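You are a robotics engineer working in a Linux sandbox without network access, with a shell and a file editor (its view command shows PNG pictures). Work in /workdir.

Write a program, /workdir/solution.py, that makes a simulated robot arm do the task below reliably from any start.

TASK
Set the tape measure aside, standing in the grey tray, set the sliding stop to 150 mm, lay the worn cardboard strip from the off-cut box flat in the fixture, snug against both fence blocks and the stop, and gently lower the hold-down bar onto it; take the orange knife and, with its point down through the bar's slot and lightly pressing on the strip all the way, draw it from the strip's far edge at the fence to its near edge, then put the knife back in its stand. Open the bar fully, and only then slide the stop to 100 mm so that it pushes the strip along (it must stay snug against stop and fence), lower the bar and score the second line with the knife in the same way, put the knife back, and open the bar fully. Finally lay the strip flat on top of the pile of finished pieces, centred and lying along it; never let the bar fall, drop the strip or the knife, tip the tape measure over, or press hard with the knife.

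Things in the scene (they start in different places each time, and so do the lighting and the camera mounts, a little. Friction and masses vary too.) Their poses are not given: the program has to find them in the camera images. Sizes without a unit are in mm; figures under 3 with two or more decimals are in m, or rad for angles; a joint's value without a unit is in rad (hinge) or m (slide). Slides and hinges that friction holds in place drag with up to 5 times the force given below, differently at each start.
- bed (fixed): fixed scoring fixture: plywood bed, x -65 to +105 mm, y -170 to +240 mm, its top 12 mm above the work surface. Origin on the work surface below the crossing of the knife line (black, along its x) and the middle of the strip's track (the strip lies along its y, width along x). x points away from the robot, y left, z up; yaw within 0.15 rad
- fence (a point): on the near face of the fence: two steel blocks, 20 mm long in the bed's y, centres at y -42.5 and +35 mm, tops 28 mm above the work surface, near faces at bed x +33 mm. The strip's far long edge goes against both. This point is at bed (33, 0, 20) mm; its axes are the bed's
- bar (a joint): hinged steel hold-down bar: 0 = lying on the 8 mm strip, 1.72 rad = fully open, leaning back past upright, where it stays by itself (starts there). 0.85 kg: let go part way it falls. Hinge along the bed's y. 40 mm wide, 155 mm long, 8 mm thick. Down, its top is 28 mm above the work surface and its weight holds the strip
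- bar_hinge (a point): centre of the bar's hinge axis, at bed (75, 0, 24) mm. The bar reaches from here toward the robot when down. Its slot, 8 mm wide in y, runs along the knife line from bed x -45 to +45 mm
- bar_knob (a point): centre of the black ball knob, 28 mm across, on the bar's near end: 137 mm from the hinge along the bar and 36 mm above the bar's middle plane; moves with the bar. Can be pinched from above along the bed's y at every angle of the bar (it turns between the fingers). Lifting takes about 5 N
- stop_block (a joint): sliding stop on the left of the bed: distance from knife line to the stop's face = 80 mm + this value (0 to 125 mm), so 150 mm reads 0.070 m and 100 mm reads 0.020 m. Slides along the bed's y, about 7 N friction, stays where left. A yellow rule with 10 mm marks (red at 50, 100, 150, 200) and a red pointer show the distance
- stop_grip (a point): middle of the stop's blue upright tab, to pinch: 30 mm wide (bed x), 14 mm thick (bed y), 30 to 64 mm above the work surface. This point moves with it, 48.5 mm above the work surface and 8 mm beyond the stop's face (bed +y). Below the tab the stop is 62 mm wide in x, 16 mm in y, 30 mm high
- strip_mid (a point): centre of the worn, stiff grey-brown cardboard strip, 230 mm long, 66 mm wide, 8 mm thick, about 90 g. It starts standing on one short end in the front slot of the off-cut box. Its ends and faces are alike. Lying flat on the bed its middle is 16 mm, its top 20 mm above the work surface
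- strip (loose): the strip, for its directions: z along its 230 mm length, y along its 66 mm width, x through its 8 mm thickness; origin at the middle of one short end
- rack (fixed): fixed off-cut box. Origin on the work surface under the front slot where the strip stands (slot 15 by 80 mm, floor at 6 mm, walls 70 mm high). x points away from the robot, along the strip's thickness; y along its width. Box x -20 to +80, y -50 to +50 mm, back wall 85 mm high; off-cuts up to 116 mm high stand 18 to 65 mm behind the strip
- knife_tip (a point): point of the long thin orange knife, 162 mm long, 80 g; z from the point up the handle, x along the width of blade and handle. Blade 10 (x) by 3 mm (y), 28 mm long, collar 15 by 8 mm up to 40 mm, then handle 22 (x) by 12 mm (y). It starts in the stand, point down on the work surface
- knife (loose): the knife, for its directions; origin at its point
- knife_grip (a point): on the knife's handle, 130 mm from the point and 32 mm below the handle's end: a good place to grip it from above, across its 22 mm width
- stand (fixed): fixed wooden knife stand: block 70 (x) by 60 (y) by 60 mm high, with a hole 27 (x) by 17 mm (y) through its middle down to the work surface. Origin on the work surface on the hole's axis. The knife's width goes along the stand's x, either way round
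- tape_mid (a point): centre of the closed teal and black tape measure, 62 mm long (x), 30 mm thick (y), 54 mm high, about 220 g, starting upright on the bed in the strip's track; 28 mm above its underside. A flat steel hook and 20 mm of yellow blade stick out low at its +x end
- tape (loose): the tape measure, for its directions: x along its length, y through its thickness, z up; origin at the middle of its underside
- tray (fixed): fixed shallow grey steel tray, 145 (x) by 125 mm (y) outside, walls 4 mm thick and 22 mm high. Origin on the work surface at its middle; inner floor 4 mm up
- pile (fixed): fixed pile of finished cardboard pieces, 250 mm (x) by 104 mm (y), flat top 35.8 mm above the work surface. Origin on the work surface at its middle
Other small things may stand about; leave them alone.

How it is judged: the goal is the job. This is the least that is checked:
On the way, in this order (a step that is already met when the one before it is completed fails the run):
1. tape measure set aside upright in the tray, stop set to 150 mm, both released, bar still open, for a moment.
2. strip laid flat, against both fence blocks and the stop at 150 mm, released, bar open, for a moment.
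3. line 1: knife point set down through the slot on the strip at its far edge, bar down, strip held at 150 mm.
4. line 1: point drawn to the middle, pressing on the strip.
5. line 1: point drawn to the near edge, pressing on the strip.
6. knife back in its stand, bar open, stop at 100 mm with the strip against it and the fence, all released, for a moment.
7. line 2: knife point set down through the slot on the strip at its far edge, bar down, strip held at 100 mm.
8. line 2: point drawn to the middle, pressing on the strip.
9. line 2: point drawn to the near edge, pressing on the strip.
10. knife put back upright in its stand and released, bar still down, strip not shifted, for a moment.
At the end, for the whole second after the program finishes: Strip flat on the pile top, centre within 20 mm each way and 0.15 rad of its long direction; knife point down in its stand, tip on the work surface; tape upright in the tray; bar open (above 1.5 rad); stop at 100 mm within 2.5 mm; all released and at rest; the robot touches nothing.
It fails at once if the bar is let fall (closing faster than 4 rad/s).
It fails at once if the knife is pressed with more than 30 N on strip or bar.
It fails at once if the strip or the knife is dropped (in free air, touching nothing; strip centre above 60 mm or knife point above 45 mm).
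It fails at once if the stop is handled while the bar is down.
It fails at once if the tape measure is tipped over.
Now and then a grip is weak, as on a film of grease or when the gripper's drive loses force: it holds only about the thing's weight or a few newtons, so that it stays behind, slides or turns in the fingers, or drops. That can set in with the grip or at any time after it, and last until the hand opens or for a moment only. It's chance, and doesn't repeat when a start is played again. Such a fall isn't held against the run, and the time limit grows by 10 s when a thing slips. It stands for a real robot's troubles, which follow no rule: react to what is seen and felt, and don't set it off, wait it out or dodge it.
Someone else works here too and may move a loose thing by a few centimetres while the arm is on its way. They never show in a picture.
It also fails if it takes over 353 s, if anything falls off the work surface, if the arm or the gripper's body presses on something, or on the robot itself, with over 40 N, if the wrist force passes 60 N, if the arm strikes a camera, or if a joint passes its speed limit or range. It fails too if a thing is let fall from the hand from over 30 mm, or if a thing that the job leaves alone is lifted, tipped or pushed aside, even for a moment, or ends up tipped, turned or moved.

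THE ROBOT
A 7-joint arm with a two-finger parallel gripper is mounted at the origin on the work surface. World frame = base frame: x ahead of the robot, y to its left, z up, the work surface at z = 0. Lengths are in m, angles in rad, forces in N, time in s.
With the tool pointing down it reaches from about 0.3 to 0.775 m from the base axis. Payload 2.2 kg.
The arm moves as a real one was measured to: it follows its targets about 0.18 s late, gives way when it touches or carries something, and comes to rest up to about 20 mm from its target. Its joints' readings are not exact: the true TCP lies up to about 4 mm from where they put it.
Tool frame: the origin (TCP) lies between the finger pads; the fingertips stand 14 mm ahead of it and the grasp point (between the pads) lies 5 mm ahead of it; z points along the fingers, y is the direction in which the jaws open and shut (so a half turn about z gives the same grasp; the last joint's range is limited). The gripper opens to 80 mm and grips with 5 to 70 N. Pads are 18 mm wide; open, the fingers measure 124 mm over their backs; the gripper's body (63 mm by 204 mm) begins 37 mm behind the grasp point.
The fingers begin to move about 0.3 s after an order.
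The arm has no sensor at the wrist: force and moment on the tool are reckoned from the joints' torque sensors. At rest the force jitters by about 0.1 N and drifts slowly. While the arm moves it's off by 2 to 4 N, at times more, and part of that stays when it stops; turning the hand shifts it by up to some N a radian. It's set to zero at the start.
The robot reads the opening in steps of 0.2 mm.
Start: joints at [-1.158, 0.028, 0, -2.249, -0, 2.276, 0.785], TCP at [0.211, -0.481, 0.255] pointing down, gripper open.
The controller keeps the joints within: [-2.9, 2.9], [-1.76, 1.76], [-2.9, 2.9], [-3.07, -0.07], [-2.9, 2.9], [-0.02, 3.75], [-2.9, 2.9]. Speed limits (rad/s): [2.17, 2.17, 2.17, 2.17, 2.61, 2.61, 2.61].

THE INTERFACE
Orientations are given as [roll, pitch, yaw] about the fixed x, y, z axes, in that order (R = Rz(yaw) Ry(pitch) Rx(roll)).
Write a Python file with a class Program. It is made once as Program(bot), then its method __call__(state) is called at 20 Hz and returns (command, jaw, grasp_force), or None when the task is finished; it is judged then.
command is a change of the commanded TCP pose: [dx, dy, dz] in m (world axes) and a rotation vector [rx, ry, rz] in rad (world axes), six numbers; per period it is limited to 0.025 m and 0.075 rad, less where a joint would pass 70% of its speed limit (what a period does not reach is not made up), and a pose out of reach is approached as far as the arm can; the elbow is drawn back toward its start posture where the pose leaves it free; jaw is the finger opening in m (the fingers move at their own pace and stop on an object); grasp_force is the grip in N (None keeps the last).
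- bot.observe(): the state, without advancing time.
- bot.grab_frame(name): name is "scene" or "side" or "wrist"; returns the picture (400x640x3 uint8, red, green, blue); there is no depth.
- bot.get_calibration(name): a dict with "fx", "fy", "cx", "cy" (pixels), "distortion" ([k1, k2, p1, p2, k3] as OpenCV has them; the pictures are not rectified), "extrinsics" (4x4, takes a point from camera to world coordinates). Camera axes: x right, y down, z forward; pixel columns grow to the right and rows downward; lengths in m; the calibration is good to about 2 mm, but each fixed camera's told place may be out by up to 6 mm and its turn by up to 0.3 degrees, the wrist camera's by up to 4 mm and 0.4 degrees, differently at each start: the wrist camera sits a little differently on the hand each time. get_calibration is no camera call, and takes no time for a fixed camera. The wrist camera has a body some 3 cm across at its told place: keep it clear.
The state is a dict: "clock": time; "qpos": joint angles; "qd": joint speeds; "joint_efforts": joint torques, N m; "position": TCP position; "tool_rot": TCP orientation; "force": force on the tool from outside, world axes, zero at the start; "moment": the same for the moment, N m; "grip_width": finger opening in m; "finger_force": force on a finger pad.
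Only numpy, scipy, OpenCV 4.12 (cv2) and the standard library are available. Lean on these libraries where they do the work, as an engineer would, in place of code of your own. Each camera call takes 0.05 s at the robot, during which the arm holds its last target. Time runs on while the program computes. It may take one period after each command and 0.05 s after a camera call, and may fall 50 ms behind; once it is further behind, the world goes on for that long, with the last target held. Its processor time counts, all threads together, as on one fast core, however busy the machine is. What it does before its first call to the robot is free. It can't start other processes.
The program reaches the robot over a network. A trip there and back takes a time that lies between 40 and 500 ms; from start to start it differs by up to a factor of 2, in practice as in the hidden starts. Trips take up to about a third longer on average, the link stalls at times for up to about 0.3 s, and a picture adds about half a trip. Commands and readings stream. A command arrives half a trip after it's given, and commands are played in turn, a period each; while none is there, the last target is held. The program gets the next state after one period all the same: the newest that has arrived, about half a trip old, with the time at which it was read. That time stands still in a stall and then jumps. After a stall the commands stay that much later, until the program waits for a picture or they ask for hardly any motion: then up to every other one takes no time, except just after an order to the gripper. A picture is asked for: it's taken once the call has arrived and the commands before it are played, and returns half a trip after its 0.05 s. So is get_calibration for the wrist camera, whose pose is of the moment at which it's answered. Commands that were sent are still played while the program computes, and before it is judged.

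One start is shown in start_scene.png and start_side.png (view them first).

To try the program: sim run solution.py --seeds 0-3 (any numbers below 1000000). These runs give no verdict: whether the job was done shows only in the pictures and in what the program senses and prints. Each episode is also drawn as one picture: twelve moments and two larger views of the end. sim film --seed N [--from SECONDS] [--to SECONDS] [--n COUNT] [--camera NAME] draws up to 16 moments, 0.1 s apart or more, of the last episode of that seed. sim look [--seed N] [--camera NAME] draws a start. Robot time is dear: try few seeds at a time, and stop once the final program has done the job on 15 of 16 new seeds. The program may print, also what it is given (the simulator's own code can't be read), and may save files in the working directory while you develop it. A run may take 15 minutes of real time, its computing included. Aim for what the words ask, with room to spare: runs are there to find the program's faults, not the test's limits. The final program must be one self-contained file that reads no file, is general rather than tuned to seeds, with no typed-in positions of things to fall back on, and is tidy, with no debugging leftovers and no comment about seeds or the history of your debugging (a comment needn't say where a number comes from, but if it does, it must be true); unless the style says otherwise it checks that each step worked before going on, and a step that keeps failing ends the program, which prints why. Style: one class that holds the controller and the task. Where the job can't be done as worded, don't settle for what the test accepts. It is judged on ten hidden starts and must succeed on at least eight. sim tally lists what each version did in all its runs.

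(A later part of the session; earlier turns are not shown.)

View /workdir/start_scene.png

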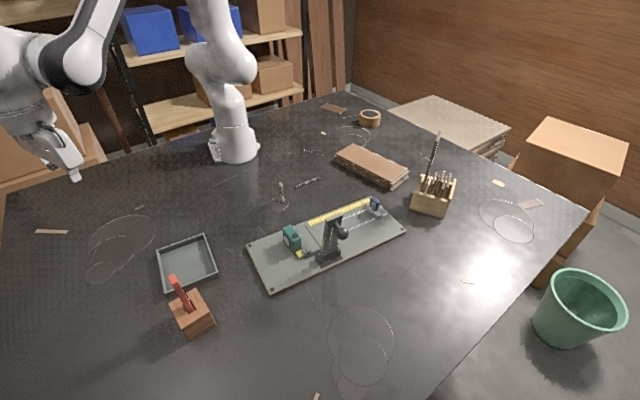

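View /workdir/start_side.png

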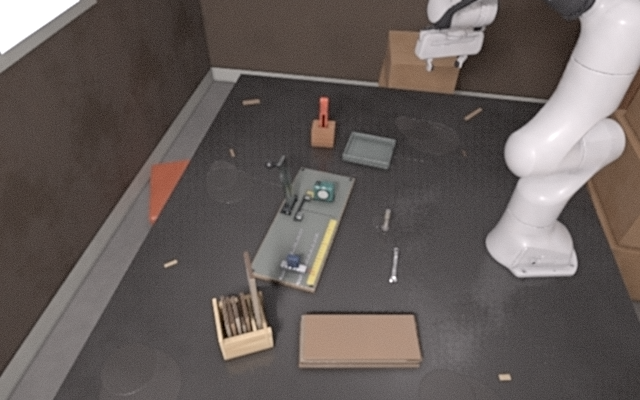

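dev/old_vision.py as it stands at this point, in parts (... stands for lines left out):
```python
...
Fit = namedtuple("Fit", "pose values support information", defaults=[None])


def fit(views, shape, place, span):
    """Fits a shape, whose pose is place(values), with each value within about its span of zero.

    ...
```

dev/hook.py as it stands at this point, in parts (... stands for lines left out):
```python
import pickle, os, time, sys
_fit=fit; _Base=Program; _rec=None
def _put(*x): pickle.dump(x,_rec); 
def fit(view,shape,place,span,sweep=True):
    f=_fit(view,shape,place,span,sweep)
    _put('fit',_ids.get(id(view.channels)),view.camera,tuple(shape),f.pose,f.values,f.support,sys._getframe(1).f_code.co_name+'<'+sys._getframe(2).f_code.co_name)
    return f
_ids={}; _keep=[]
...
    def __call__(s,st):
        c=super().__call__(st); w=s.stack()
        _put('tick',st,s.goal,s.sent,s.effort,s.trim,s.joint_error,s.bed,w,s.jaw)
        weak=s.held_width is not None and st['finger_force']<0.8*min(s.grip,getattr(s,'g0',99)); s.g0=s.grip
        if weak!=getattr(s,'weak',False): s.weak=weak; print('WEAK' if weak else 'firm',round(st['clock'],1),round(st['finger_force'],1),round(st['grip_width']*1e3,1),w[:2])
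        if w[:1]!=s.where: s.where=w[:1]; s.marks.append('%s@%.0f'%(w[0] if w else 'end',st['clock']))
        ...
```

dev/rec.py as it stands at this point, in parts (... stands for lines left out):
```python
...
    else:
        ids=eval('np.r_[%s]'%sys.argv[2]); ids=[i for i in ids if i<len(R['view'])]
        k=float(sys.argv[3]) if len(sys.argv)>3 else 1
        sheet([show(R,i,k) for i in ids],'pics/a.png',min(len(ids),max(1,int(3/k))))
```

```bash
cd /workdir; python3 - <<'E'
s=open('src/a_vision.py').read()
# ---- shapes
a=s.index("HANDLE = "); b=s.index("# ---------------------------------------------------------------- vision")
s=s[:a]+'''PILE = join(rectangle((-125, 125), (-52, 52), 35.8, BRIGHT, gap=10),
            box((-125, 125), (-52, 52), (0, 35.8), WARM, gap=10))
RACK = join(box((-20, 80), (-50, 50), (0, 70), (WARM + BRIGHT) / 2, gap=8), rectangle((73, 80), (-50, 50), 85, BRIGHT))
CLOSED_BAR = join(rectangle((-45, 45), (-4, 4), 28, -BRIGHT, gap=4), rectangle((-50, 60), (-20, 20), 28, ANY))
# Strip and knife are drawn lying down: x along the length, y across the width. The strip's origin
# is its middle, the knife's its point. UPRIGHT stands them up.
UPRIGHT = pose(rotvec=-QUARTER * Y)
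STRIP = box((-115, 115), (-33, 33), (-4, 4), WARM)
STRIP_FACE = rectangle((-115, 115), (-33, 33), 4, ANY)
STRIP_TOP_END = join(subset(STRIP, STRIP.point[:, 0] > 0.05),
                     placed(rectangle((-4, 4), (-33, 33), 115, ANY, gap=2), inverse(UPRIGHT)))
HANDLE = box((40, 162), (-11, 11), (-6, 6), RED, gap=2, rounding=2)
HANDLE_TOP = subset(HANDLE, HANDLE.point[:, 0] > 0.065)
HANDLE_FACE = join(rectangle((58, 110), (-5, 5), 6.2, -RED, gap=1.5),
                   *(edge((x, -9, 6.4), (x, 9, 6.4), X, -BRIGHT, LINE, gap=2) for x in range(118, 147, 7)))
KNIFE = join(HANDLE, HANDLE_FACE, placed(HANDLE_FACE, pose(rotvec=np.pi * X)))


'''+s[b:]
# ---- multi-view fit
s=s.replace('Trace = namedtuple("Trace", "view point pixel normal share offsets strength")','Trace = namedtuple("Trace", "point pixel normal share strength")')
s=s.replace("    offsets = np.arange(-reach - 2, reach + 2.1, PITCH)\n    across = pixel[:, None] + offsets[:, None] * normal[:, None]","    across = pixel[:, None] + offsets(reach)[:, None] * normal[:, None]")
s=s.replace("return Trace(view, shape.point, pixel, normal, np.minimum(spacing / 3, 1), offsets, np.nan_to_num(strength))","return Trace(shape.point, pixel, normal, np.minimum(spacing / 3, 1), np.nan_to_num(strength))")
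s=s.replace("def trace(view","def offsets(reach):\n    return np.arange(-reach - 2, reach + 2.1, PITCH)\n\n\ndef trace(view")
s=s.replace("def peaks(found):","def peaks(found, reach):").replace("np.exp(-1.5 * (found.offsets[1:-1] / found.offsets[-1]) ** 2)","np.exp(-1.5 * (offsets(reach)[1:-1] / (reach + 2)) ** 2)").replace("found.offsets[k]","offsets(reach)[k]").replace("peaks(found)\n","peaks(found, reach)\n")
s=s.replace("def fit(view, shape,","def fit(views, shape,")
a=s.index("    def linearised(reach):"); b=s.index("    found, slopes = linearised(0)")
s=s[:a]+'''    def linearised(reach):
        """The traces of all views as one, and how its points move across their edges with each value."""
        traces, slopes = [], []
        nudged = [place(values + 0.01 * step) for step in np.diag(span)]
        for view in views:
            if found := trace(view, shape, place(values), reach):
                shifts = np.array([project(view, apply(T, found.point)) - found.pixel for T in nudged])
                traces.append(found)
                slopes.append((shifts * found.normal).sum(2).T / 0.01)
        return (Trace(*map(np.concatenate, zip(*traces))), np.vstack(slopes)) if traces else (None, None)

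'''+s[b:]
s=s.replace("return fit(view, shape, lambda v: T @ flat(*v)","return fit([view], shape, lambda v: T @ flat(*v)")
s=s.replace('''    strength = np.einsum("nkc,nc->nk", np.where((shape.kind == LINE)[:, None, None], ridge, slope), shape.tint)
    plain = ~shape.tint.any(1)
    strength[plain] = np.hypot(slope[plain] @ BRIGHT, slope[plain] @ WARM)
''','''    strength = tinted(np.where((shape.kind == LINE)[:, None, None], ridge, slope), shape.tint[:, None])
''').replace("np.minimum(spacing / 3, 1), np.nan_to_num(strength))","np.minimum(spacing / 3, 1), strength)")
s=s.replace("def offsets(reach)",'''def tinted(contrast, tint):
    any_change = np.hypot(contrast @ BRIGHT, contrast @ WARM)
    return np.nan_to_num(np.where(tint.any(-1), (contrast * tint).sum(-1), any_change))


def offsets(reach)''')
a=s.index("def outside(")
s=s[:a]+'''def inside(points, T, *ranges):
    """Which points lie within the x, y and z ranges, as far as given, of the frame T."""
    local, (low, high) = apply(inverse(T), points)[..., :len(ranges)], np.transpose(ranges) * MM
    return ((local > low) & (local < high)).all(-1)


def search(views, shape, spots, yaws, mark, tint, level, floor=0.0):
    """Finds a level shape at height floor that has its point mark over one of the spots.

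    Only those spots count where the first view has more of the tint than it mostly has, by level.
    """
    blurred = [cv2.GaussianBlur(view.channels, (0, 0), 1.2) for view in views]
    spots = spots + (floor + mark[2]) * Z
    shade = sample(blurred[0], project(views[0], spots)[None])[0] @ tint
    spots = spots[shade - np.nanmedian(blurred[0][::8, ::8] @ tint) > level]
    if not len(spots):
        return Fit()
    few = subset(shape, np.linspace(0, len(shape.kind) - 1, 70).astype(int))
    poses, scores = [], np.zeros((len(yaws), len(spots)))
    for yaw, score in zip(yaws, scores):
        turned = placed(few, flat(0, 0, yaw))
        origins = spots - apply(flat(0, 0, yaw), mark)
        points = origins[:, None] + turned.point
        poses.append(np.c_[origins[:, :2], np.full(len(origins), yaw)])
        for view, channels in zip(views, blurred):
            visible = showing(turned, view.camera[:3, 3] - points)
            within, beyond = (sample(channels, project(view, points + d * turned.inner)) for d in (0.006, -0.006))
            score += (np.tanh(tinted(within - beyond, few.tint) / 0.3) * visible).sum(1) / (visible.sum(1) + 1)
    order = np.argsort(-scores.ravel())[:5]
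    likely = np.vstack(poses)[order[scores.ravel()[order] >= 0.85 * scores.max()]]
    return best(fit_flat(views[0], shape, flat(*p, floor), 0.012, yaws[1] - yaws[0]) for p in likely)
'''
s=s.replace('''    spots = np.mgrid[-outer:outer:gap, -outer:outer:gap].reshape(2, -1).T
    distance = np.hypot(*spots.T)
    return spots[(distance >= inner) & (distance < outer)] + centre[:2]''','''    spots = np.mgrid[-outer:outer:gap, -outer:outer:gap, :1].reshape(3, -1).T
    distance = np.linalg.norm(spots, axis=1)
    return spots[(distance >= inner) & (distance < outer)] + (*centre[:2], 0)''')
s=s.replace("JOINT_STEP =","JOINT_RANGE = np.array([[-2.9, -1.76, -2.9, -3.07, -2.9, -0.02, -2.9], [2.9, 1.76, 2.9, -0.07, 2.9, 3.75, 2.9]])\nJOINT_STEP =")
s=s.replace('''# ---------------------------------------------------------------- shapes
''','''def joints_after(joints, target):
    """The joints after a straight move to the target, or None if it's out of their range."""
    start = kinematics(joints)[0]
    for u in np.linspace(0, 1.1, 23):
        tool, J, _ = kinematics(joints)
        solve, error = np.linalg.pinv(J), twist(tool, moved(start, min(u, 1) * twist(start, target)))
        joints = joints + solve @ error - 0.1 * joints[2] * (np.eye(7) - solve @ J)[2]
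        if (joints < JOINT_RANGE[0] + 0.12).any() or (joints > JOINT_RANGE[1] - 0.12).any() or joints[3] > -0.7:
            return None
    return joints if np.abs(error).max() < 0.002 else None


def lattice(*ranges):
    """Points that fill a box given in mm."""
    axes = (np.linspace(low, high, int((high - low) / 7) + 2) for low, high in ranges)
    return np.stack(np.meshgrid(*axes), -1).reshape(-1, 3) * MM


# In the tool frame: the gripper's body, the camera and the wrist; and one finger, closed.
HAND_BULK = np.vstack([lattice((-31.5, 31.5), (-102, 102), (-90, -32)), lattice((45, 85), (-35, 5), (-99, -59)),
                       lattice((-45, 45), (-45, 45), (-150, -90))])
FINGER = np.vstack([lattice((-9, 9), (0, 15), (-5, 14)), lattice((-11, 11), (0, 24), (-32, -5))])


def fingers(opening):
    return [(FINGER + opening / 2 * Y) * (1, side, 1) for side in (-1, 1)]


# ---------------------------------------------------------------- shapes
''')
open('src/a_vision.py','w').write(s)

s=open('src/b_task.py').read()
head=s[:s.index("class Program:")]
head=head.replace(head[head.index("FINGER = np"):head.index("BAR_OPEN =")],"")
head=head.replace('''def knob(angle):
    """The bar's knob in the bed's frame."""
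    return apply(pose((0.075, 0, 0.024), angle * Y), (-0.137, 0, 0.036))
''','''def bar_frame(angle):
    return pose((0.075, 0, 0.024), angle * Y)
''')
control=s[s.index("    # ------------------------------------------------------------ control"):s.index("    def shove(")]
control=control.replace('''        require(self.held_width is None or self.state["grip_width"] > self.held_width - 0.004,
                "it slipped from the fingers")
''','').replace('''        aim = moved(self.goal, self.trim)
''','''        if self.held and self.state["grip_width"] < self.held_width - 0.005:
            thing, self.held, self.lost_at = self.held, None, self.tool()[:3, 3]
            raise RuntimeError(f"the {thing} slipped from the fingers")
        aim = moved(self.goal, self.trim)
''').replace('''            require(limit is None or np.linalg.norm(self.state["force"] - before) < limit, "something is in the way")
''','''            if limit and np.linalg.norm(self.state["force"] - before) > limit:
                self.goal = self.tool()
                raise RuntimeError("something is in the way")
''').replace('''    def travel(self, target, height=CLEAR):''','''    def travel(self, target, height=CLEAR, speed=0.3):''').replace("yield from self.move(*corners, target)","yield from self.move(*corners, target, speed=speed)")
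calib=s[s.index("    def sight_bed("):s.index("    def calibrate(self):")].replace("fit(view, shape,","fit([view], shape,")
open('src/b_task.py','w').write(head+'''class Program:
    """The job is a generator that yields one command a period. A step that goes wrong raises
    RuntimeError and is tried again, from a fresh look at the scene."""

    def __init__(self, bot):
        self.bot = bot
        self.state = bot.observe()
        self.joints = self.state["qpos"].copy()  # where the joints should be
        self.goal = self.sent = kinematics(self.joints)[0]
        self.friction_side = np.zeros(7)
        self.trim, self.effort = np.zeros(6), np.zeros(6)
        self.jaw, self.opening, self.grip = WIDE, WIDE, 40.0
        self.held = self.held_width = self.lost_at = None

        self.lens = bot.get_calibration("wrist")
        self.told_mount = self.mount = inverse(self.goal) @ self.lens["extrinsics"]
        self.errors, self.joint_error = np.zeros(len(ERROR_SIZES)), np.zeros(7)
        self.sightings, self.touches = [], []

        self.rough_bed = self.bed = self.tray = self.stand = self.pile = self.rack = None
        self.bar, self.stop, self.stop_drag = BAR_OPEN, None, 0.0
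        self.knife_in_hand, self.knife_stowed = None, True
        self.job = self.run()

    def __call__(self, state):
        self.state = state
        return next(self.job, None)

    def run(self):
        scoring = [(self.snug_strip,), (self.swing_bar, 0.0), (self.score_line,), (self.stow_knife,),
                   (self.swing_bar, BAR_OPEN)]
        steps = [(self.survey,), (self.calibrate,), (self.set_tape_aside,), (self.feel_bed,),
                 (self.set_stop, 0.150), (self.lay_strip,), *scoring,
                 (self.set_stop, 0.100), *scoring, (self.pile_strip,)]
        for step, *arguments in steps:
            for attempt in range(4):
                try:
                    if attempt:
                        yield from self.back_off()
                    yield from step(*arguments)
                    break
                except RuntimeError as trouble:
                    self.say(f"Trouble in {step.__name__}: {trouble}.")
            else:
                self.say(f"Giving up: {step.__name__} keeps failing.")
                return
        self.say("Done.")

    def say(self, text):
        print(f"{self.state['clock']:3.0f} s  {text}")

    def back_off(self):
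        """Lets go of all but the knife, where it is safe to, and goes up."""
        self.effort = np.zeros(6)
        yield from self.rest()
        self.goal, self.trim = self.tool(), np.zeros(6)
        if self.held in ("tape measure", "strip"):
            yield from self.touch(-Z, 0.3, speed=0.03)
            self.lost_at = self.tool()[:3, 3]
        if self.held != "knife":
            yield from self.release()
        yield from self.move(at_height(self.goal, max(self.goal[2, 3], 0.26)), speed=0.15)

'''+control+'''    def shove(self, direction, distance, speed, point=(0, 0, 0), drag=0.0, flex=0.0, sink=0.0):
        """Takes a point of the tool a distance along a direction against friction, without passing it.

        drag is a force that is known not to move it yet; flex is how far, per newton, the thing
        pushed lags behind the fingers; sink is how far the goal follows the tool down, so that a
        downward effort is kept up. Returns the force that it took.
        """
        start, steady, origin = self.goal, self.effort, apply(self.tool(), point)
        _, J, stiffness = kinematics(self.joints)
        wrench = np.r_[direction, np.cross(start[:3, :3] @ point, direction)]
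        give = wrench @ J @ np.linalg.solve(stiffness, J.T @ wrench)
        advances, clock = [drag * give] * 11, None
        for _ in range(400):
            shift = apply(self.tool(), point) - origin
            done = np.clip(shift @ direction, 0, advances[-1])
            drag = (advances[-1] - done) / give
            left = distance - shift @ direction + flex * drag
            self.goal = pose(done * direction + np.clip(shift[2], -sink, 0) * Z) @ start
            if left < 0.0005:
                self.effort = steady
                yield from self.wait(0.3)
                return drag
            require(drag < 48, "it doesn't move")
            if self.state["clock"] != clock:
                clock, not_yet_seen = self.state["clock"], advances[-1] - advances[-11]
                advances.append(advances[-1] + np.clip((left - not_yet_seen) / 8, 0, speed / 20))
            self.effort = steady + wrench * (advances[-1] - done) / give
            yield self.tick()
        raise RuntimeError("it doesn't get there")

    def set_jaw(self, opening):
        """Orders the fingers and waits until they have stopped."""
        self.jaw, self.held, widths = opening, None, []
        yield from self.rest(0.4)
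        while len(widths) < 40 and (len(widths) < 4 or np.ptp(widths[-4:]) > 0.0003):
            clock = self.state["clock"]
            yield self.tick()
            if self.state["clock"] > clock:
                widths.append(self.state["grip_width"])

    def reach(self, grasp, opening, tolerance=0.001, height=0.0):
        """Brings the open fingers down around a thing; it gets slower toward the end."""
        self.jaw = self.opening = opening
        above = pose(0.045 * Z) @ grasp
        if height:
            yield from self.travel(above, height)
        else:
            yield from self.move(above)
        yield from self.move(pose(0.008 * Z) @ grasp, speed=0.1, limit=12)
        yield from self.move(grasp, speed=0.03, limit=12)
        yield from self.settle(tolerance)

    def grasp(self, thing, width, force, weight=0.0):
        self.grip = force
        yield from self.set_jaw(0.0)
        require(abs(self.state["grip_width"] - width) < 0.005, f"the fingers didn't close on the {thing}")
        self.held, self.held_width, self.lost_at = thing, self.state["grip_width"], None
        self.effort = np.r_[weight * Z, 0, 0, 0]

    def release(self):
        self.effort = np.zeros(6)
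        yield from self.set_jaw(self.opening)

    # ------------------------------------------------------------ planning

    def is_clear(self, tool, opening):
        """Whether the hand would keep off the fixed things."""
        bar = self.bed @ bar_frame(self.bar)
        blocks = [(np.eye(4), (-2000, 2000), (-2000, 2000), 0), (self.bed, (-65, 105), (-170, 240), 12),
                  (self.bed, (33, 55), (-53, 46), 28), (self.bed, (65, 100), (-38, 38), 34),
                  (self.bed @ pose(self.stop * Y), (-31, 31), (0, 16), 64),
                  (self.stand, (-35, 35), (-30, 30), 60), (self.rack, (-20, 80), (-50, 50), 116),
                  (self.pile, (-125, 125), (-52, 52), 35.8),
                  *((self.tray, (x - 2, x + 2), (-62, 62), 22) for x in (-70.5, 70.5)),
                  *((self.tray, (-72, 72), (y - 2, y + 2), 22) for y in (-60.5, 60.5))]
        if self.knife_stowed:
            blocks.append((self.stand, (-20, 20), (-20, 20), 162))
        solids = [(T, x, y, (-100, top)) for T, x, y, top in blocks]
        solids += [(bar, (-155, 0), (-23, 23), (-9, 5)), (bar, (-151, -123), (-14, 14), (0, 52))]
        points, margin = apply(tool, np.vstack([HAND_BULK, *fingers(opening)])), np.array([-2, 2])
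        return not any(inside(points, T, x + margin, y + margin, z).any() for T, x, y, z in solids)

    @staticmethod
    def via(a, b, height):
        """Corners of a way between two tool poses that turns the last joint the way it can go."""
        corners = [at_height(a, height), at_height(b, height)]
        turns = [(heading(T, 1) + QUARTER - np.arctan2(T[1, 3], T[0, 3]) + 0.75 * np.pi) % (2 * np.pi) for T in (a, b)]
        if abs(turns[0] - turns[1]) > 2.6:
            middle = (corners[0][:3, 3] + corners[1][:3, 3]) / 2
            corners.insert(1, hand(middle, np.arctan2(middle[1], middle[0]) + np.mean(turns) - 0.75 * np.pi))
        return corners

    def plan(self, thing, grasps, places, opening):
        """The first grasp, in the thing's frame, and place for it that the hand can get to."""
        for grasp in grasps:
            pick = thing @ grasp
            if not self.is_clear(pick, opening):
                continue
            for place in sorted(places, key=lambda T: np.linalg.norm(twist(thing, T)[3:])):
                put, joints = place @ grasp, self.joints
                if not self.is_clear(put, opening):
                    continue
                for corner in (*self.via(self.goal, pick, CLEAR), pick, *self.via(pick, put, CLEAR), put):
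                    joints = joints if joints is None else joints_after(joints, corner)
                if joints is not None:
                    return pick, place
        raise RuntimeError("it lies where the hand can't take it")

    # ------------------------------------------------------------ looking

    def look(self, name="wrist"):
        """A picture, less the fingers; the arm must be at rest."""
        channels = cv2.transform(self.bot.grab_frame(name).astype(np.float32), CHANNELS)
        self.state = self.bot.observe()
        if name != "wrist":
            lens = self.bot.get_calibration(name)
            return View(channels, lens, lens["extrinsics"], None)
        view = View(channels, self.lens, self.mount, self.state["qpos"])
        for finger in fingers(self.state["grip_width"]):
            outline = cv2.convexHull(np.int32(project(view, finger * (1.25, 1, 1.08))))
            cv2.fillConvexPoly(channels, outline, (np.nan,) * 3)
        return self.calibrated(view)

    def look_from(self, target, height=CLEAR):
        yield from self.travel(target, height)
        yield from self.rest()
        return self.look()

    def look_down_on(self, point, height, aside=0.0):
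        """A picture from above with the point near its middle; aside shifts the hand to the left."""
        azimuth = np.arctan2(point[1], point[0])
        distance = np.clip(np.hypot(*point[:2]) - 0.03, 0.33, 0.66)
        target = flat(0, 0, azimuth) @ hand((distance, aside, height), 0, 0.15)
        yield from self.move(*self.via(self.goal, target, max(height, self.goal[2, 3])), target)
        yield from self.rest()
        return self.look()

    def calibrated(self, view):
        return view._replace(camera=kinematics(view.joints + self.joint_error)[0] @ self.mount)

    def find_fallen(self, name, shape, middle, yaws, tint, level):
        """The pose of a long flat thing that lies near where it was lost, perhaps propped on something."""
        self.jaw = WIDE
        view = yield from self.look_down_on(self.lost_at, 0.42)
        spots = spots_within(self.lost_at, 0.36, gap=0.008)
        spots = spots[~inside(spots, self.rack, (-20, 80), (-50, 50))]
        rough = search([view], shape, spots, yaws, middle, tint, level, floor=0.02)
        require(rough.support > 0.2, f"can't see the {name}")
        about, views = rough.pose @ pose(middle), [view]
        for aside in (-0.06, 0.06):
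            views.append((yield from self.look_down_on(about[:3, 3], 0.27, aside)))
        ray = (view.camera[:3, 3] - about[:3, 3]) / (view.camera[2, 3] - about[2, 3])

        def refined(T, span):
            return fit(views[1:], shape, lambda v: T @ pose(v[:3], v[3:]) @ inverse(pose(middle)), span)

        found = best(refined(pose(rise * ray) @ about @ pose(rotvec=pitch * Y), (0.008, 0.005, 0.008, 0.1, 0.08, 0.04))
                     for rise in (-0.012, 0.004, 0.02, 0.04) for pitch in (-0.3, -0.15, 0, 0.15, 0.3))
        found = refined(found.pose @ pose(middle), (0.003, 0.003, 0.003, 0.15, 0.03, 0.02))
        require(found.support > 0.5, f"can't make out how the {name} lies")
        return found.pose

    def survey(self):
        """Finds the fixed things roughly, in the fixed cameras."""
        yield self.tick()
        views = [self.look("side"), self.look("scene")]
        spots, half_turn = spots_within((0, 0), 0.78, 0.3), np.arange(-QUARTER, QUARTER, 0.13)
        spots = spots[spots[:, 0] > 0.1]

        def find(name, shape, footprint, *hints):
            nonlocal spots
            found = search(views, shape, spots, *hints)
            require(found.support > 0.25, f"can't see the {name}")
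            spots = spots[~inside(spots, found.pose, *footprint)]
            return found.pose

        self.bed = self.rough_bed = find("bed", BED_ROUGH, ((-110, 150), (-210, 280)),
                                         np.arange(-0.2, 0.21, 0.04), (-0.05, 0.12, BED_TOP), YELLOW, 0.3)
        self.tray = find("tray", TRAY, ((-70, 70), (-60, 60)), half_turn, (0, 0, TRAY_FLOOR), TEAL + 0.3 * BRIGHT, 0.08)
        self.stand = find("knife stand", join(STAND, placed(HANDLE_TOP, flat(0, 0, QUARTER) @ UPRIGHT)),
                          ((-200, 200), (-200, 200)), half_turn[::2], (0, 0, 0.04), RED, 0.3)
        self.pile = find("pile", PILE, ((-130, 130), (-60, 60)), half_turn, (0, 0, PILE_TOP), WARM, 0.35)
        self.rack = find("off-cut box", RACK, ((0, 0), (0, 0)), half_turn, (0.07, 0, 0.075), WARM, 0.3)

'''+calib+'''    def calibrate(self):
        """Looks at tray and stand, then at the bed with the hand turned and leant in several ways."""
        x, y = (self.tray[:2, 3] + self.stand[:2, 3]) / 2
        first = yield from self.look_from(hand((x, y + 0.02, 0.28), -QUARTER))
        for position, yaw, lean in (((0, 0.07, 0.24), -QUARTER, 0), ((-0.03, 0.12, 0.13), -0.7, 0.3),
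                                    ((0, 0.09, 0.13), QUARTER, 0), ((0, 0.02, 0.24), 0, -0.15)):
            view = yield from self.look_from(self.bed @ hand(position, yaw, lean), height=0)
            view = self.sight_bed(view, BARE_BED)
        self.find_stop(view)
        view = self.calibrated(first)
        tray = best(fit_flat(view, TRAY, self.tray @ flat(0, 0, yaw), 0.025, 0.2) for yaw in (0, QUARTER))
        stand = best(fit_flat(view, STAND, self.stand @ flat(0, 0, yaw), 0.025, 0.2) for yaw in np.arange(0, 3, 0.4))
        require(min(tray.support, stand.support) > 0.5, "can't make out tray and knife stand")
        self.tray, self.stand = tray.pose, flat(*stand.pose[:2, 3], nearest_half_turn(heading(stand.pose), 0))

    def feel_bed(self):
        """Pictures leave the fingertips' height least certain, so they touch the cleared bed."""
        self.jaw = 0.0
        yield from self.travel(self.bed @ hand((-0.02, -0.1, BED_TOP + FINGERTIP + 0.014)), height=0.14)
        require((yield from self.touch(-Z, 0.022)), "the bed wasn't felt")
        require(abs(self.tool()[2, 3] - FINGERTIP - BED_TOP) < 0.005, "something lies on the bed")
        self.touches.append(self.state["qpos"])
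        self.recalibrate()

    # ------------------------------------------------------------ tape measure

    def floor_at(self, point):
        if inside(point, self.bed, (-65, 105), (-170, 240)):
            return BED_TOP
        return TRAY_FLOOR if inside(point, self.tray, (-68, 68), (-58, 58)) else 0.0

    def find_tape(self, view, near, radius):
        found = search([view], TAPE, spots_within(near, radius, gap=0.008), np.arange(-np.pi, np.pi, 0.2),
                       (-0.012, 0, 0.054), TEAL, 0.3, self.floor_at(near))
        require(found.support > 0.2, "can't see the tape measure")
        found = fit_flat(view, TAPE, at_height(found.pose, self.floor_at(found.pose[:3, 3])), 0.006, 0.1)
        require(found.support > 0.45, "can't see the tape measure standing upright")
        return found.pose

    def tape_grasp(self, tape):
        """Across the thickness, or across the length if something is in the way of that."""
        for turn, shift, width in ((0, 0, 0.030), (0, -0.010, 0.030), (QUARTER, 0, 0.060)):
            yaw = nearest_half_turn(heading(tape) + turn, 0.8 * turn)
            grasp = hand(apply(tape, (shift, 0, 0.032 + GRASP_POINT)), yaw)
            if self.is_clear(grasp, WIDE):
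                return grasp, width
        raise RuntimeError("the tape measure stands where the hand can't take it")

    def set_tape_aside(self):
        self.jaw = WIDE
        near = apply(self.bed, (0, -0.04, 0)) if self.lost_at is None else self.lost_at
        view = self.look() if abs(self.goal[2, 3] - 0.24) < 0.01 else (yield from self.look_down_on(near, 0.28))
        tape = self.find_tape(view, near, 0.2)
        for _ in range(4):
            grasp, _ = self.tape_grasp(tape)
            view = yield from self.look_from(pose(0.055 * Z) @ grasp, height=min(0.2, self.goal[2, 3]))
            tape = self.find_tape(view, tape[:3, 3], 0.08)
            grasp, width = self.tape_grasp(tape)
            yield from self.reach(grasp, WIDE, 0.002)
            # Closing on it off centre would tip it, so a last look makes sure it hasn't been moved.
            again = fit_flat(self.look(), TAPE, tape, 0.006, 0.1)
            if again.support > 0.4 and np.abs(again.values[:2]).max() < 0.003:
                break
        else:
            raise RuntimeError("the tape measure isn't between the fingers")
        yield from self.grasp("tape measure", width, 50, weight=2.2)
        to_stand = self.stand[:2, 3] - self.tray[:2, 3]
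        yaw = nearest_half_turn(np.arctan2(to_stand[1], to_stand[0]), 0)
        target = hand((*self.tray[:2, 3], grasp[2, 3] - tape[2, 3] + TRAY_FLOOR), yaw)
        yield from self.travel(pose(0.012 * Z) @ target, height=0.078, speed=0.15)
        require((yield from self.touch(-Z, 0.025)), "the tray's floor wasn't felt")
        yield from self.release()
        self.lost_at = self.tray[:3, 3]
        view = yield from self.look_from(at_height(self.goal, 0.14), height=0)
        x, y, z = (inverse(self.tray) @ self.find_tape(view, self.tray[:3, 3], 0.05))[:3, 3]
        require(np.hypot(x, y) < 0.02, "the tape measure isn't well within the tray")
        self.lost_at = None
        self.say(f"Tape measure stands in the tray, {np.hypot(x, y) / MM:.0f} mm from its middle.")

    # ------------------------------------------------------------ stop

    def find_stop(self, view):
        found = best(fit([view], STOP, lambda v, y=y: self.bed @ pose((y + v[0]) * Y), [0.015])
                     for y in np.arange(0.09, 0.21, 0.022))
        require(found.support > 0.35, "can't make out the stop")
        self.stop = (inverse(self.bed) @ found.pose)[1, 3]

    def read_stop(self, near):
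        over_track = inside(self.goal[:3, 3], self.bed, (-30, 30), (-170, 240))
        view = yield from self.look_from(self.bed @ hand((-0.02, near - 0.02, 0.11)), 0.11 if over_track else CLEAR)
        self.find_stop(self.sight_bed(view, BED))

    def set_stop(self, distance):
        self.jaw = 0.04
        yield from self.read_stop(self.stop)
        for _ in range(3):
            if abs(self.stop - distance) < 0.0012:
                break
            yield from self.reach(self.bed @ hand((0, self.stop + 0.008, 0.0485 + GRASP_POINT)), 0.04)
            yield from self.grasp("stop", 0.014, 70)
            way = distance + 0.008 - apply(inverse(self.bed), self.tool()[:3, 3])[1]
            self.stop_drag = yield from self.shove(np.sign(way) * self.bed[:3, 1], abs(way), 0.025,
                                                   drag=0.8 * self.stop_drag, flex=5e-5)
            yield from self.release()
            yield from self.read_stop(distance)
            self.say(f"Stop at {self.stop / MM:.1f} mm, moved with {self.stop_drag:.0f} N.")
        require(abs(self.stop - distance) < 0.0012, "the stop won't come to its mark")

    # ------------------------------------------------------------ strip

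    def find_standing_strip(self):
        self.jaw = WIDE
        view = yield from self.look_from(self.rack @ hand((0.01, 0, 0.30)), height=0.30)
        rack = search([view], RACK, spots_within(apply(self.rack, (0.03, 0, 0)), 0.06, gap=0.008),
                      heading(self.rack) + np.arange(-0.5, 0.51, 0.1), (0.03, 0, 0.07), BRIGHT, -np.inf)
        require(rack.support > 0.5, "can't make out the off-cut box")
        self.rack = rack.pose

        def standing(v, lean):
            return self.rack @ pose((0, v[0], 0.006), (0, lean + v[1], v[2])) @ pose(0.115 * Z) @ UPRIGHT

        return best(fit([view], STRIP_TOP_END, lambda v, lean=lean: standing(v, lean), (0.012, 0.04, 0.08))
                    for lean in (-0.07, 0, 0.07))

    def lay_strip(self):
        """Takes the standing strip by its top end, sets its foot on the bed and lets it pivot flat."""
        if self.lost_at is not None and np.linalg.norm(self.lost_at[:2] - self.rack[:2, 3]) > 0.1:
            return
        found = yield from self.find_standing_strip()
        if self.lost_at is not None and found.support < 0.55:
            return
        require(found.support > 0.45, "can't make out the strip in the box")
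        depth = 0.018  # of the strip between the pads; it pivots about the middle of that
        arm = 0.230 - depth / 2
        yield from self.reach(found.pose @ inverse(UPRIGHT) @ hand((0, 0, 0.115 - depth + FINGERTIP)), WIDE, 0.0015)
        yield from self.grasp("strip", 0.066, 40, weight=0.9)

        def laying(u, lift):
            tilt, lean = 0.5 + u * (QUARTER - 0.52), 0.5 * (1 - ease(1.4 * u - 0.4))
            pivot = (-0.008, self.stop - 0.032 - 0.008 * u - arm * np.sin(tilt),
                     BED_TOP + lift + 0.004 * (1 + u) + arm * np.cos(tilt))
            return self.bed @ hand(pivot, QUARTER, lean) @ pose((depth / 2 - FINGERTIP) * Z)

        yield from self.move(self.goal @ pose(-0.125 * Z), speed=0.15, limit=15)
        yield from self.move(laying(0, 0.11), laying(0, 0.01), speed=0.25)
        self.grip, self.effort = 25, np.r_[-0.5 * Z, 0, 0, 0]
        yield from self.follow(lambda u: laying(ease(u), 0.01 * (1 - ease(5 * u))), 4.0)
        low = BED_TOP + FINGERTIP + 0.0015
        yield from self.move(self.bed @ hand((-0.006, self.stop - 0.008 - arm, low), QUARTER), speed=0.04)
        yield from self.settle(0.0015)
        yield from self.release()

    def find_lying_strip(self):
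        """Looks in the fixture first, unless the strip was lost. Also tells whether it lies flat in there."""
        if self.lost_at is None:
            target = self.bed @ hand((-0.04, self.stop - 0.215, 0.14), QUARTER, 0.25)
            view = yield from self.look_from(target, 0.07 if self.goal[2, 3] < 0.07 else CLEAR)
            view = self.sight_bed(view, BED)
            found = fit_flat(view, STRIP, self.bed @ flat(-0.008, self.stop - 0.123, QUARTER, 0.016), 0.015, 0.06)
            if found.support > 0.65:
                return found.pose, True
            self.lost_at = self.bed[:3, 3]
        half_turn = np.arange(-QUARTER, QUARTER, 0.08)
        return (yield from self.find_fallen("strip", join(STRIP, STRIP_FACE), 0.004 * Z, half_turn, WARM, 0.25)), False

    def move_strip(self, strip, place):
        """Carries the lying strip, pinched across its width, and lays it down at the place."""
        grasps = [hand((x, 0, FINGERTIP - 0.0028), yaw)
                  for x in (0, -0.028, 0.028, -0.056, 0.056, -0.08, 0.08, -0.1, 0.1) for yaw in (0, np.pi)]
        pick, place = self.plan(strip, grasps, [place, place @ flat(0, 0, np.pi)], WIDE)
        self.jaw = WIDE
        if np.linalg.norm(twist(self.goal, pick)[3:]) > 0.5 or self.goal[2, 3] > 0.2:
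            yield from self.move(*self.via(self.goal, pick, CLEAR))
        yield from self.move(at_height(pick, 0.14))
        yield from self.reach(pick, WIDE, 0.0008)
        yield from self.grasp("strip", 0.066, 70, weight=0.9)
        put = place @ inverse(strip) @ self.tool()
        free = pose(self.bed[:3, :3] @ (-0.003, -0.003, 0.03)) @ self.goal
        yield from self.move(free, *self.via(free, put, 0.18), pose(0.014 * Z) @ put, speed=0.25)
        require((yield from self.touch(-Z, 0.03)), "nothing was felt under the strip")
        yield from self.release()

    def push_strip(self, start, end):
        """Pushes with the closed fingertips between two points on the bed."""
        start, end = (self.bed @ hand((*p, BED_TOP + FINGERTIP + 0.0025), QUARTER) for p in (start, end))
        yield from self.travel(pose(0.012 * Z) @ start, height=0.06)
        yield from self.move(start, limit=12)
        yield from self.settle(0.001)
        yield from self.move(end, speed=0.02, limit=15)
        yield from self.rest(0.3)
        yield from self.move(moved(end, 0.5 * twist(end, start)))

    def gaps(self, strip):
        """From the strip to the two fence blocks and to the stop."""
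        far, near = (apply(inverse(self.bed) @ strip, [(-0.115, y, 0), (0.115, y, 0)]) for y in (-0.033, 0.033))
        to_fence = 0.033 - np.interp((-0.0425, 0.035), far[:, 1], far[:, 0])
        return to_fence, self.stop - max(far[1, 1], near[1, 1])

    def snug_strip(self):
        for _ in range(4):
            strip, in_fixture = yield from self.find_lying_strip()
            if not in_fixture:
                yield from self.move_strip(strip, self.bed @ flat(-0.008, self.stop - 0.123, QUARTER, 0.016))
                continue
            to_fence, to_stop = self.gaps(strip)
            if max(to_fence) < 0.0007 and to_stop < 0.001:
                self.say(f"Strip lies {max(to_fence) / MM:.1f} mm from the fence, {to_stop / MM:.1f} mm from the stop.")
                return
            # The fingertips reach 9 mm from the tool's axis along the strip and 14.5 mm across it.
            # Each push aims a little past the contact, toward the stop too weakly to move that.
            self.jaw = 0.0
            (x, y, _), (side, _, _) = apply(inverse(self.bed) @ strip, [(-0.115, 0, 0), (-0.03, 0.033, 0)])
            if to_stop > 0.001:
                yield from self.push_strip((x, y - 0.009 - 0.007), (x, self.stop - 0.230 - 0.009 + 0.003))
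            yield from self.push_strip((side - 0.0145 - 0.007, -0.005), (-0.033 - 0.0145 + 0.006, -0.003))
        raise RuntimeError("the strip won't lie snug")

    def pile_strip(self):
        self.jaw = WIDE
        self.pile = flat(*self.pile[:2, 3], nearest_half_turn(heading(self.pile), 0))
        if self.lost_at is None:
            view = yield from self.look_from(self.pile @ hand((0.04, 0, 0.26)))
            found = fit_flat(view, PILE, self.pile, 0.025, 0.1)
            require(found.support > 0.4, "can't make out the pile")
            self.pile = found.pose
        strip, _ = yield from self.find_lying_strip()
        #: self.say(f"gaps {self.gaps(strip)}")
        place = self.pile @ pose((PILE_TOP + 0.004) * Z)
        yield from self.move_strip(strip, place)
        self.lost_at = self.pile[:3, 3]
        target = self.pile @ hand((0, 0, 0.22))
        yield from self.move(*self.via(self.goal, target, 0.22))
        yield from self.rest()
        found = fit_flat(self.look(), STRIP_FACE, place, 0.015, 0.08)
        x, y, yaw = found.values
        require(found.support > 0.65 and max(abs(x), abs(y)) < 0.012 and abs(yaw) < 0.08, "the strip is askew")
        self.say(f"Strip lies on the pile, {np.hypot(x, y) / MM:.0f} mm and {abs(yaw):.2f} rad from its middle.")

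    # ------------------------------------------------------------ bar

    def swing_bar(self, end):
        if self.bar is None:
            view = yield from self.look_from(self.bed @ hand((-0.02, 0, 0.24)), 0.24)
            self.bar = 0.0 if fit_flat(view, CLOSED_BAR, self.bed, 0.002, 0.005).support > 0.6 else BAR_OPEN
        start = self.bar
        if start == end:
            return

        def at(angle):
            return self.bed @ hand(apply(bar_frame(angle), (-0.137, 0, 0.036)) + GRASP_POINT * Z)

        yield from self.reach(at(start), 0.055, 0.0015, height=CLEAR)
        self.bar = None
        yield from self.grasp("bar", 0.028, 50)
        beyond = 0.015 * np.sign(end - start)
        yield from self.follow(lambda u: at(start + (end + beyond - start) * ease(u)), 3.8)
        yield from self.rest()
        require(np.linalg.norm((self.tool() - at(end))[:3, 3]) < 0.007, "the bar hasn't gone all the way")
        self.goal = at(end)
        yield from self.release()
        self.bar = end
        yield from self.move(pose(0.05 * Z) @ self.goal)
        self.say("Bar is open." if end else "Bar is down.")

    # ------------------------------------------------------------ knife

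    def find_standing_knife(self):
        self.jaw = 0.05
        yield from self.move(*self.via(self.goal, self.stand @ hand((0, -0.01, 0), QUARTER), 0.225))
        yield from self.rest()
        view = self.look()
        found = fit_flat(view, STAND, self.stand, 0.008, 0.08)
        require(found.support > 0.5, "can't make out the knife stand")
        self.stand = found.pose
        socket = self.stand @ flat(0, 0, QUARTER)
        return fit([view], HANDLE_TOP, lambda v: socket @ pose(rotvec=v) @ UPRIGHT, (0.1, 0.13, 0.1))

    def watch_knife(self):
        """Updates how the knife sits in the fingers. Returns how far its point has moved there."""
        view, before = self.look(), self.knife_in_hand
        tool = self.tool()

        def refined(slide, turn, span):
            start = pose(rotvec=turn * Y) @ before @ pose(slide * X)
            return fit([view], KNIFE, lambda v: tool @ pose(v[:3], (v[3], v[4], 0)) @ start, span)

        found = refined(0, 0, (0.003, 0.001, 0.003, 0.01, 0.03))
        if found.support < 0.75:
            found = best([found] + [refined(slide, turn, (0.005, 0.001, 0.004, 0.01, 0.07))
                                    for slide in np.arange(-0.028, 0.015, 0.007) for turn in np.arange(-0.36, 0.4, 0.12)])
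        require(found.support > 0.5, "can't make out the knife in the fingers")
        self.knife_in_hand = inverse(tool) @ found.pose
        #: self.say(f"in hand {(self.knife_in_hand - before)[:3, 3] * 1e3} {found.support:.2f}")
        return np.linalg.norm((self.knife_in_hand - before)[:3, 3])

    def hover_knife(self, upright):
        """Brings the knife over a pose, then down to it, checking on the way that it sits as it did."""
        def holding(lift=0.0):
            return pose(lift * Z) @ upright @ inverse(self.knife_in_hand)

        lift = 0.105 - upright[2, 3]
        self.trim = np.zeros(6)
        yield from self.move(*self.via(self.goal, holding(), max(holding(lift)[2, 3], 0.2)), speed=0.25)
        yield from self.rest(0.25)
        slid = self.watch_knife()
        for _ in range(3):
            yield from self.move(holding(0.005), holding(), speed=0.12, limit=12)
            yield from self.settle(0.0008, self.knife_in_hand[:3, 3])
            latest = self.watch_knife()
            slid += latest
            if latest < 0.002:
                return slid
        raise RuntimeError("the knife keeps sliding in the fingers")

    def score_line(self):
        yield from self.stow_knife()
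        found = yield from self.find_standing_knife()
        require(found.support > 0.5, "can't see the knife in its stand")
        yield from self.reach(found.pose @ inverse(UPRIGHT) @ hand((0, 0, 0.130 + GRASP_POINT)), 0.05)
        yield from self.grasp("knife", 0.022, 60, weight=0.8)
        self.knife_in_hand, self.knife_stowed = inverse(self.tool()) @ found.pose, False
        yield from self.move(pose(0.075 * Z) @ self.goal, speed=0.12, limit=15)

        def point():
            return (inverse(self.bed) @ self.tool() @ self.knife_in_hand)[:3, 3]

        slid = yield from self.hover_knife(self.bed @ flat(0.032, 0, QUARTER, BAR_TOP + 0.006) @ UPRIGHT)
        require(slid < 0.012, "the knife has slid in the fingers")
        unloaded = self.state["force"][2]
        require((yield from self.touch(-Z, 0.03)), "the strip wasn't felt under the knife")
        self.effort = np.r_[-4.5 * Z, 0, 0, 0]
        self.watch_knife()
        start = point()
        require(abs(start[2] - STRIP_TOP) < 0.004 and start[0] > 0.029, "the knife isn't on the strip's far edge")
        yield from self.wait(0.3)
        felt = []
        for command in self.shove(-self.bed[:3, 0], start[0] + 0.0325, 0.018, self.knife_in_hand[:3, 3], sink=0.015):
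            yield command
            felt.append(self.state["force"][2] - unloaded)
        self.watch_knife()
        end = point()
        require(abs(end[2] - STRIP_TOP) < 0.004 and end[0] < -0.029, "the knife hasn't reached the near edge")
        require(min(felt) > 1, "the knife didn't press all the way")
        self.say(f"Scored from {start[0] / MM:.1f} to {end[0] / MM:.1f} mm with {min(felt):.0f} to {max(felt):.0f} N.")
        #: self.say(f"{start * 1e3} {end * 1e3}")

    def pick_up_knife(self):
        """Takes the fallen knife at a slant, so that leaning the hand the other way stands it up."""
        knife = yield from self.find_fallen("knife", KNIFE, np.array([0.135, 0, 0.006]),
                                            np.arange(-np.pi, np.pi, 0.1), RED, 0.7)
        grasps = [hand((x, 0, FINGERTIP * np.cos(lean) + 0.009 * np.sin(lean) - 0.0045), yaw, sign * lean)
                  for lean in (0.7, 0.5, 0.3, 0.1) for x in (0.13, 0.105, 0.15, 0.085) for yaw, sign in ((np.pi, 1), (0, -1))]
        places = [self.stand @ flat(0, 0, yaw) @ UPRIGHT for yaw in (QUARTER, -QUARTER)]
        pick, _ = self.plan(knife, grasps, places, 0.036)
        self.jaw = 0.036
        yield from self.move(*self.via(self.goal, pick, CLEAR))
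        yield from self.reach(pick, 0.036, 0.0008)
        yield from self.grasp("knife", 0.022, 70, weight=0.8)
        self.knife_in_hand = inverse(self.tool()) @ knife

    def stow_knife(self):
        if self.knife_stowed:
            return
        if not self.held:
            if np.linalg.norm(self.lost_at[:2] - self.stand[:2, 3]) < 0.05:
                self.knife_stowed = (yield from self.find_standing_knife()).support > 0.6
                if self.knife_stowed:
                    self.lost_at = None
                    return
            yield from self.pick_up_knife()
        self.effort = np.r_[0.8 * Z, 0, 0, 0]
        yield from self.move(pose(0.025 * Z) @ self.goal)
        # Of the two ways round, the one that leaves the hand on the bed's side of the stand.
        socket = min((self.stand @ flat(0, 0, yaw) @ UPRIGHT for yaw in (QUARTER, -QUARTER)),
                     key=lambda T: np.linalg.norm(apply(T @ inverse(self.knife_in_hand), (0.03, 0, -0.1)) - self.bed[:3, 3]))
        yield from self.hover_knife(pose((STAND_TOP + 0.008) * Z) @ socket)
        yield from self.move(pose(0.008 * Z) @ socket @ inverse(self.knife_in_hand), speed=0.06, limit=10)
        require((yield from self.touch(-Z, 0.025)), "the knife didn't reach the bottom of its stand")
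        require((self.tool() @ self.knife_in_hand)[2, 3] < 0.004, "the knife is stuck on its way into the stand")
        yield from self.release()
        self.lost_at = self.stand[:3, 3]
        yield from self.move(self.goal @ pose(-0.05 * Z))
        require((yield from self.find_standing_knife()).support > 0.5, "the knife isn't in its stand")
        self.knife_stowed, self.lost_at = True, None
        self.say("Knife is back in its stand.")
''')
s=open('dev/hook.py').read()
s=s.replace("def fit(view,shape,place,span,sweep=True):\n    f=_fit(view,shape,place,span,sweep)\n    _put(","def fit(views,shape,place,span,sweep=True):\n    f=_fit(views,shape,place,span,sweep)\n    for view in views: _put(").replace("s.held_width is not None","s.held is not None")
open('dev/hook.py','w').write(s)
s=open('dev/rec.py').read()
s=s.replace("peaks(t)","peaks(t,1)")
open('dev/rec.py','w').write(s)
E
cat > dev/build.sh <<'E'
cd /workdir; cat src/a_vision.py src/b_task.py | grep -v '^ *#: ' > solution.py; (cat src/a_vision.py src/b_task.py | sed 's/^\( *\)#: /\1/'; cat dev/hook.py) > dev/logged.py
E
sh dev/build.sh
cat > dev/t_survey.py <<'E'
from rec import *
import glob
class Bot:
    def __init__(s,d): s.d=d
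    def observe(s): return s.d['st']
    def grab_frame(s,n): return s.d[n][0]
    def get_calibration(s,n): return s.d[n][1]
ims=[]
for fn in sorted(glob.glob('data/p0_*')):
    d=pickle.load(open(fn,'rb')); P=Program(Bot(d)); t=time.process_time()
    list(P.survey())
    print(fn[-7:-4],*['%.3f %.3f %5.2f |'%(*T[:2,3],heading(T)) for T in (P.bed,P.tray,P.stand,P.pile,P.rack)],round(time.process_time()-t,2))
    ims.append(overlay(d['side'][0],P.look('side'),[(None,BED_ROUGH,P.bed),(None,TRAY,P.tray),(None,STAND,P.stand),(None,PILE,P.pile),(None,RACK,P.rack)])[70:400,170:470])
sheet(ims,'pics/a.png',5)
E
python3 dev/t_survey.py
```

View /workdir/pics/a.png

```text
000 0.544 -0.022 -0.06 | 0.410 -0.323 -0.22 | 0.565 -0.367  0.34 | 0.378 0.354 -0.16 | 0.578 0.340  0.53 | 0.96
001 0.530 -0.021 -0.12 | 0.424 -0.319  0.07 | 0.568 -0.354 -0.34 | 0.388 0.343  0.07 | 0.597 0.365  0.58 | 1.03
002 0.529 -0.011  0.13 | 0.553 -0.359 -0.04 | 0.421 -0.343  0.08 | 0.400 0.342  0.05 | 0.581 0.348  0.84 | 0.94
003 0.513 -0.031  0.02 | 0.429 -0.351  0.26 | 0.559 -0.374  0.00 | 0.393 0.340  0.06 | 0.604 0.344  0.81 | 1.1
004 0.548 -0.020 -0.13 | 0.558 -0.353 -0.07 | 0.433 -0.326 -0.07 | 0.383 0.345  0.18 | 0.601 0.354  0.66 | 0.94
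005 0.542 -0.013 -0.07 | 0.408 -0.319  0.17 | 0.561 -0.354 -0.25 | 0.377 0.347  0.00 | 0.583 0.358  0.73 | 1.0
006 0.531 -0.031 -0.04 | 0.424 -0.343  0.14 | 0.544 -0.357  0.35 | 0.386 0.347 -0.04 | 0.578 0.344  0.75 | 0.99
007 0.537 -0.005 -0.08 | 0.556 -0.369  0.01 | 0.433 -0.333 -0.24 | 0.388 0.344 -0.19 | 0.580 0.353  0.47 | 0.94
008 0.519 -0.011  0.08 | 0.405 -0.345 -0.04 | 0.548 -0.387 -0.24 | 0.383 0.338 -0.15 | 0.576 0.338  0.46 | 0.86
009 0.521 -0.030 -0.14 | 0.572 -0.377  0.15 | 0.441 -0.334  0.08 | 0.383 0.339 -0.16 | 0.585 0.348  0.60 | 0.94
010 0.547 -0.025 -0.11 | 0.561 -0.351  0.23 | 0.418 -0.312 -0.19 | 0.392 0.343  0.15 | 0.598 0.351  0.66 | 0.94
011 0.517 -0.023  0.04 | 0.556 -0.357  0.09 | 0.419 -0.323  0.10 | 0.397 0.341 -0.17 | 0.573 0.349  0.67 | 0.97
012 0.523 -0.004 -0.09 | 0.554 -0.374 -0.03 | 0.438 -0.324  0.11 | 0.383 0.350  0.12 | 0.605 0.361  0.48 | 0.88
013 0.541 -0.013 -0.07 | 0.547 -0.371 -0.04 | 0.429 -0.322  0.32 | 0.376 0.336  0.09 | 0.595 0.360  0.75 | 0.96
014 0.533 -0.009 -0.14 | 0.557 -0.351  0.21 | 0.415 -0.315  0.36 | 0.393 0.342 -0.17 | 0.597 0.352  0.76 | 1.02
```

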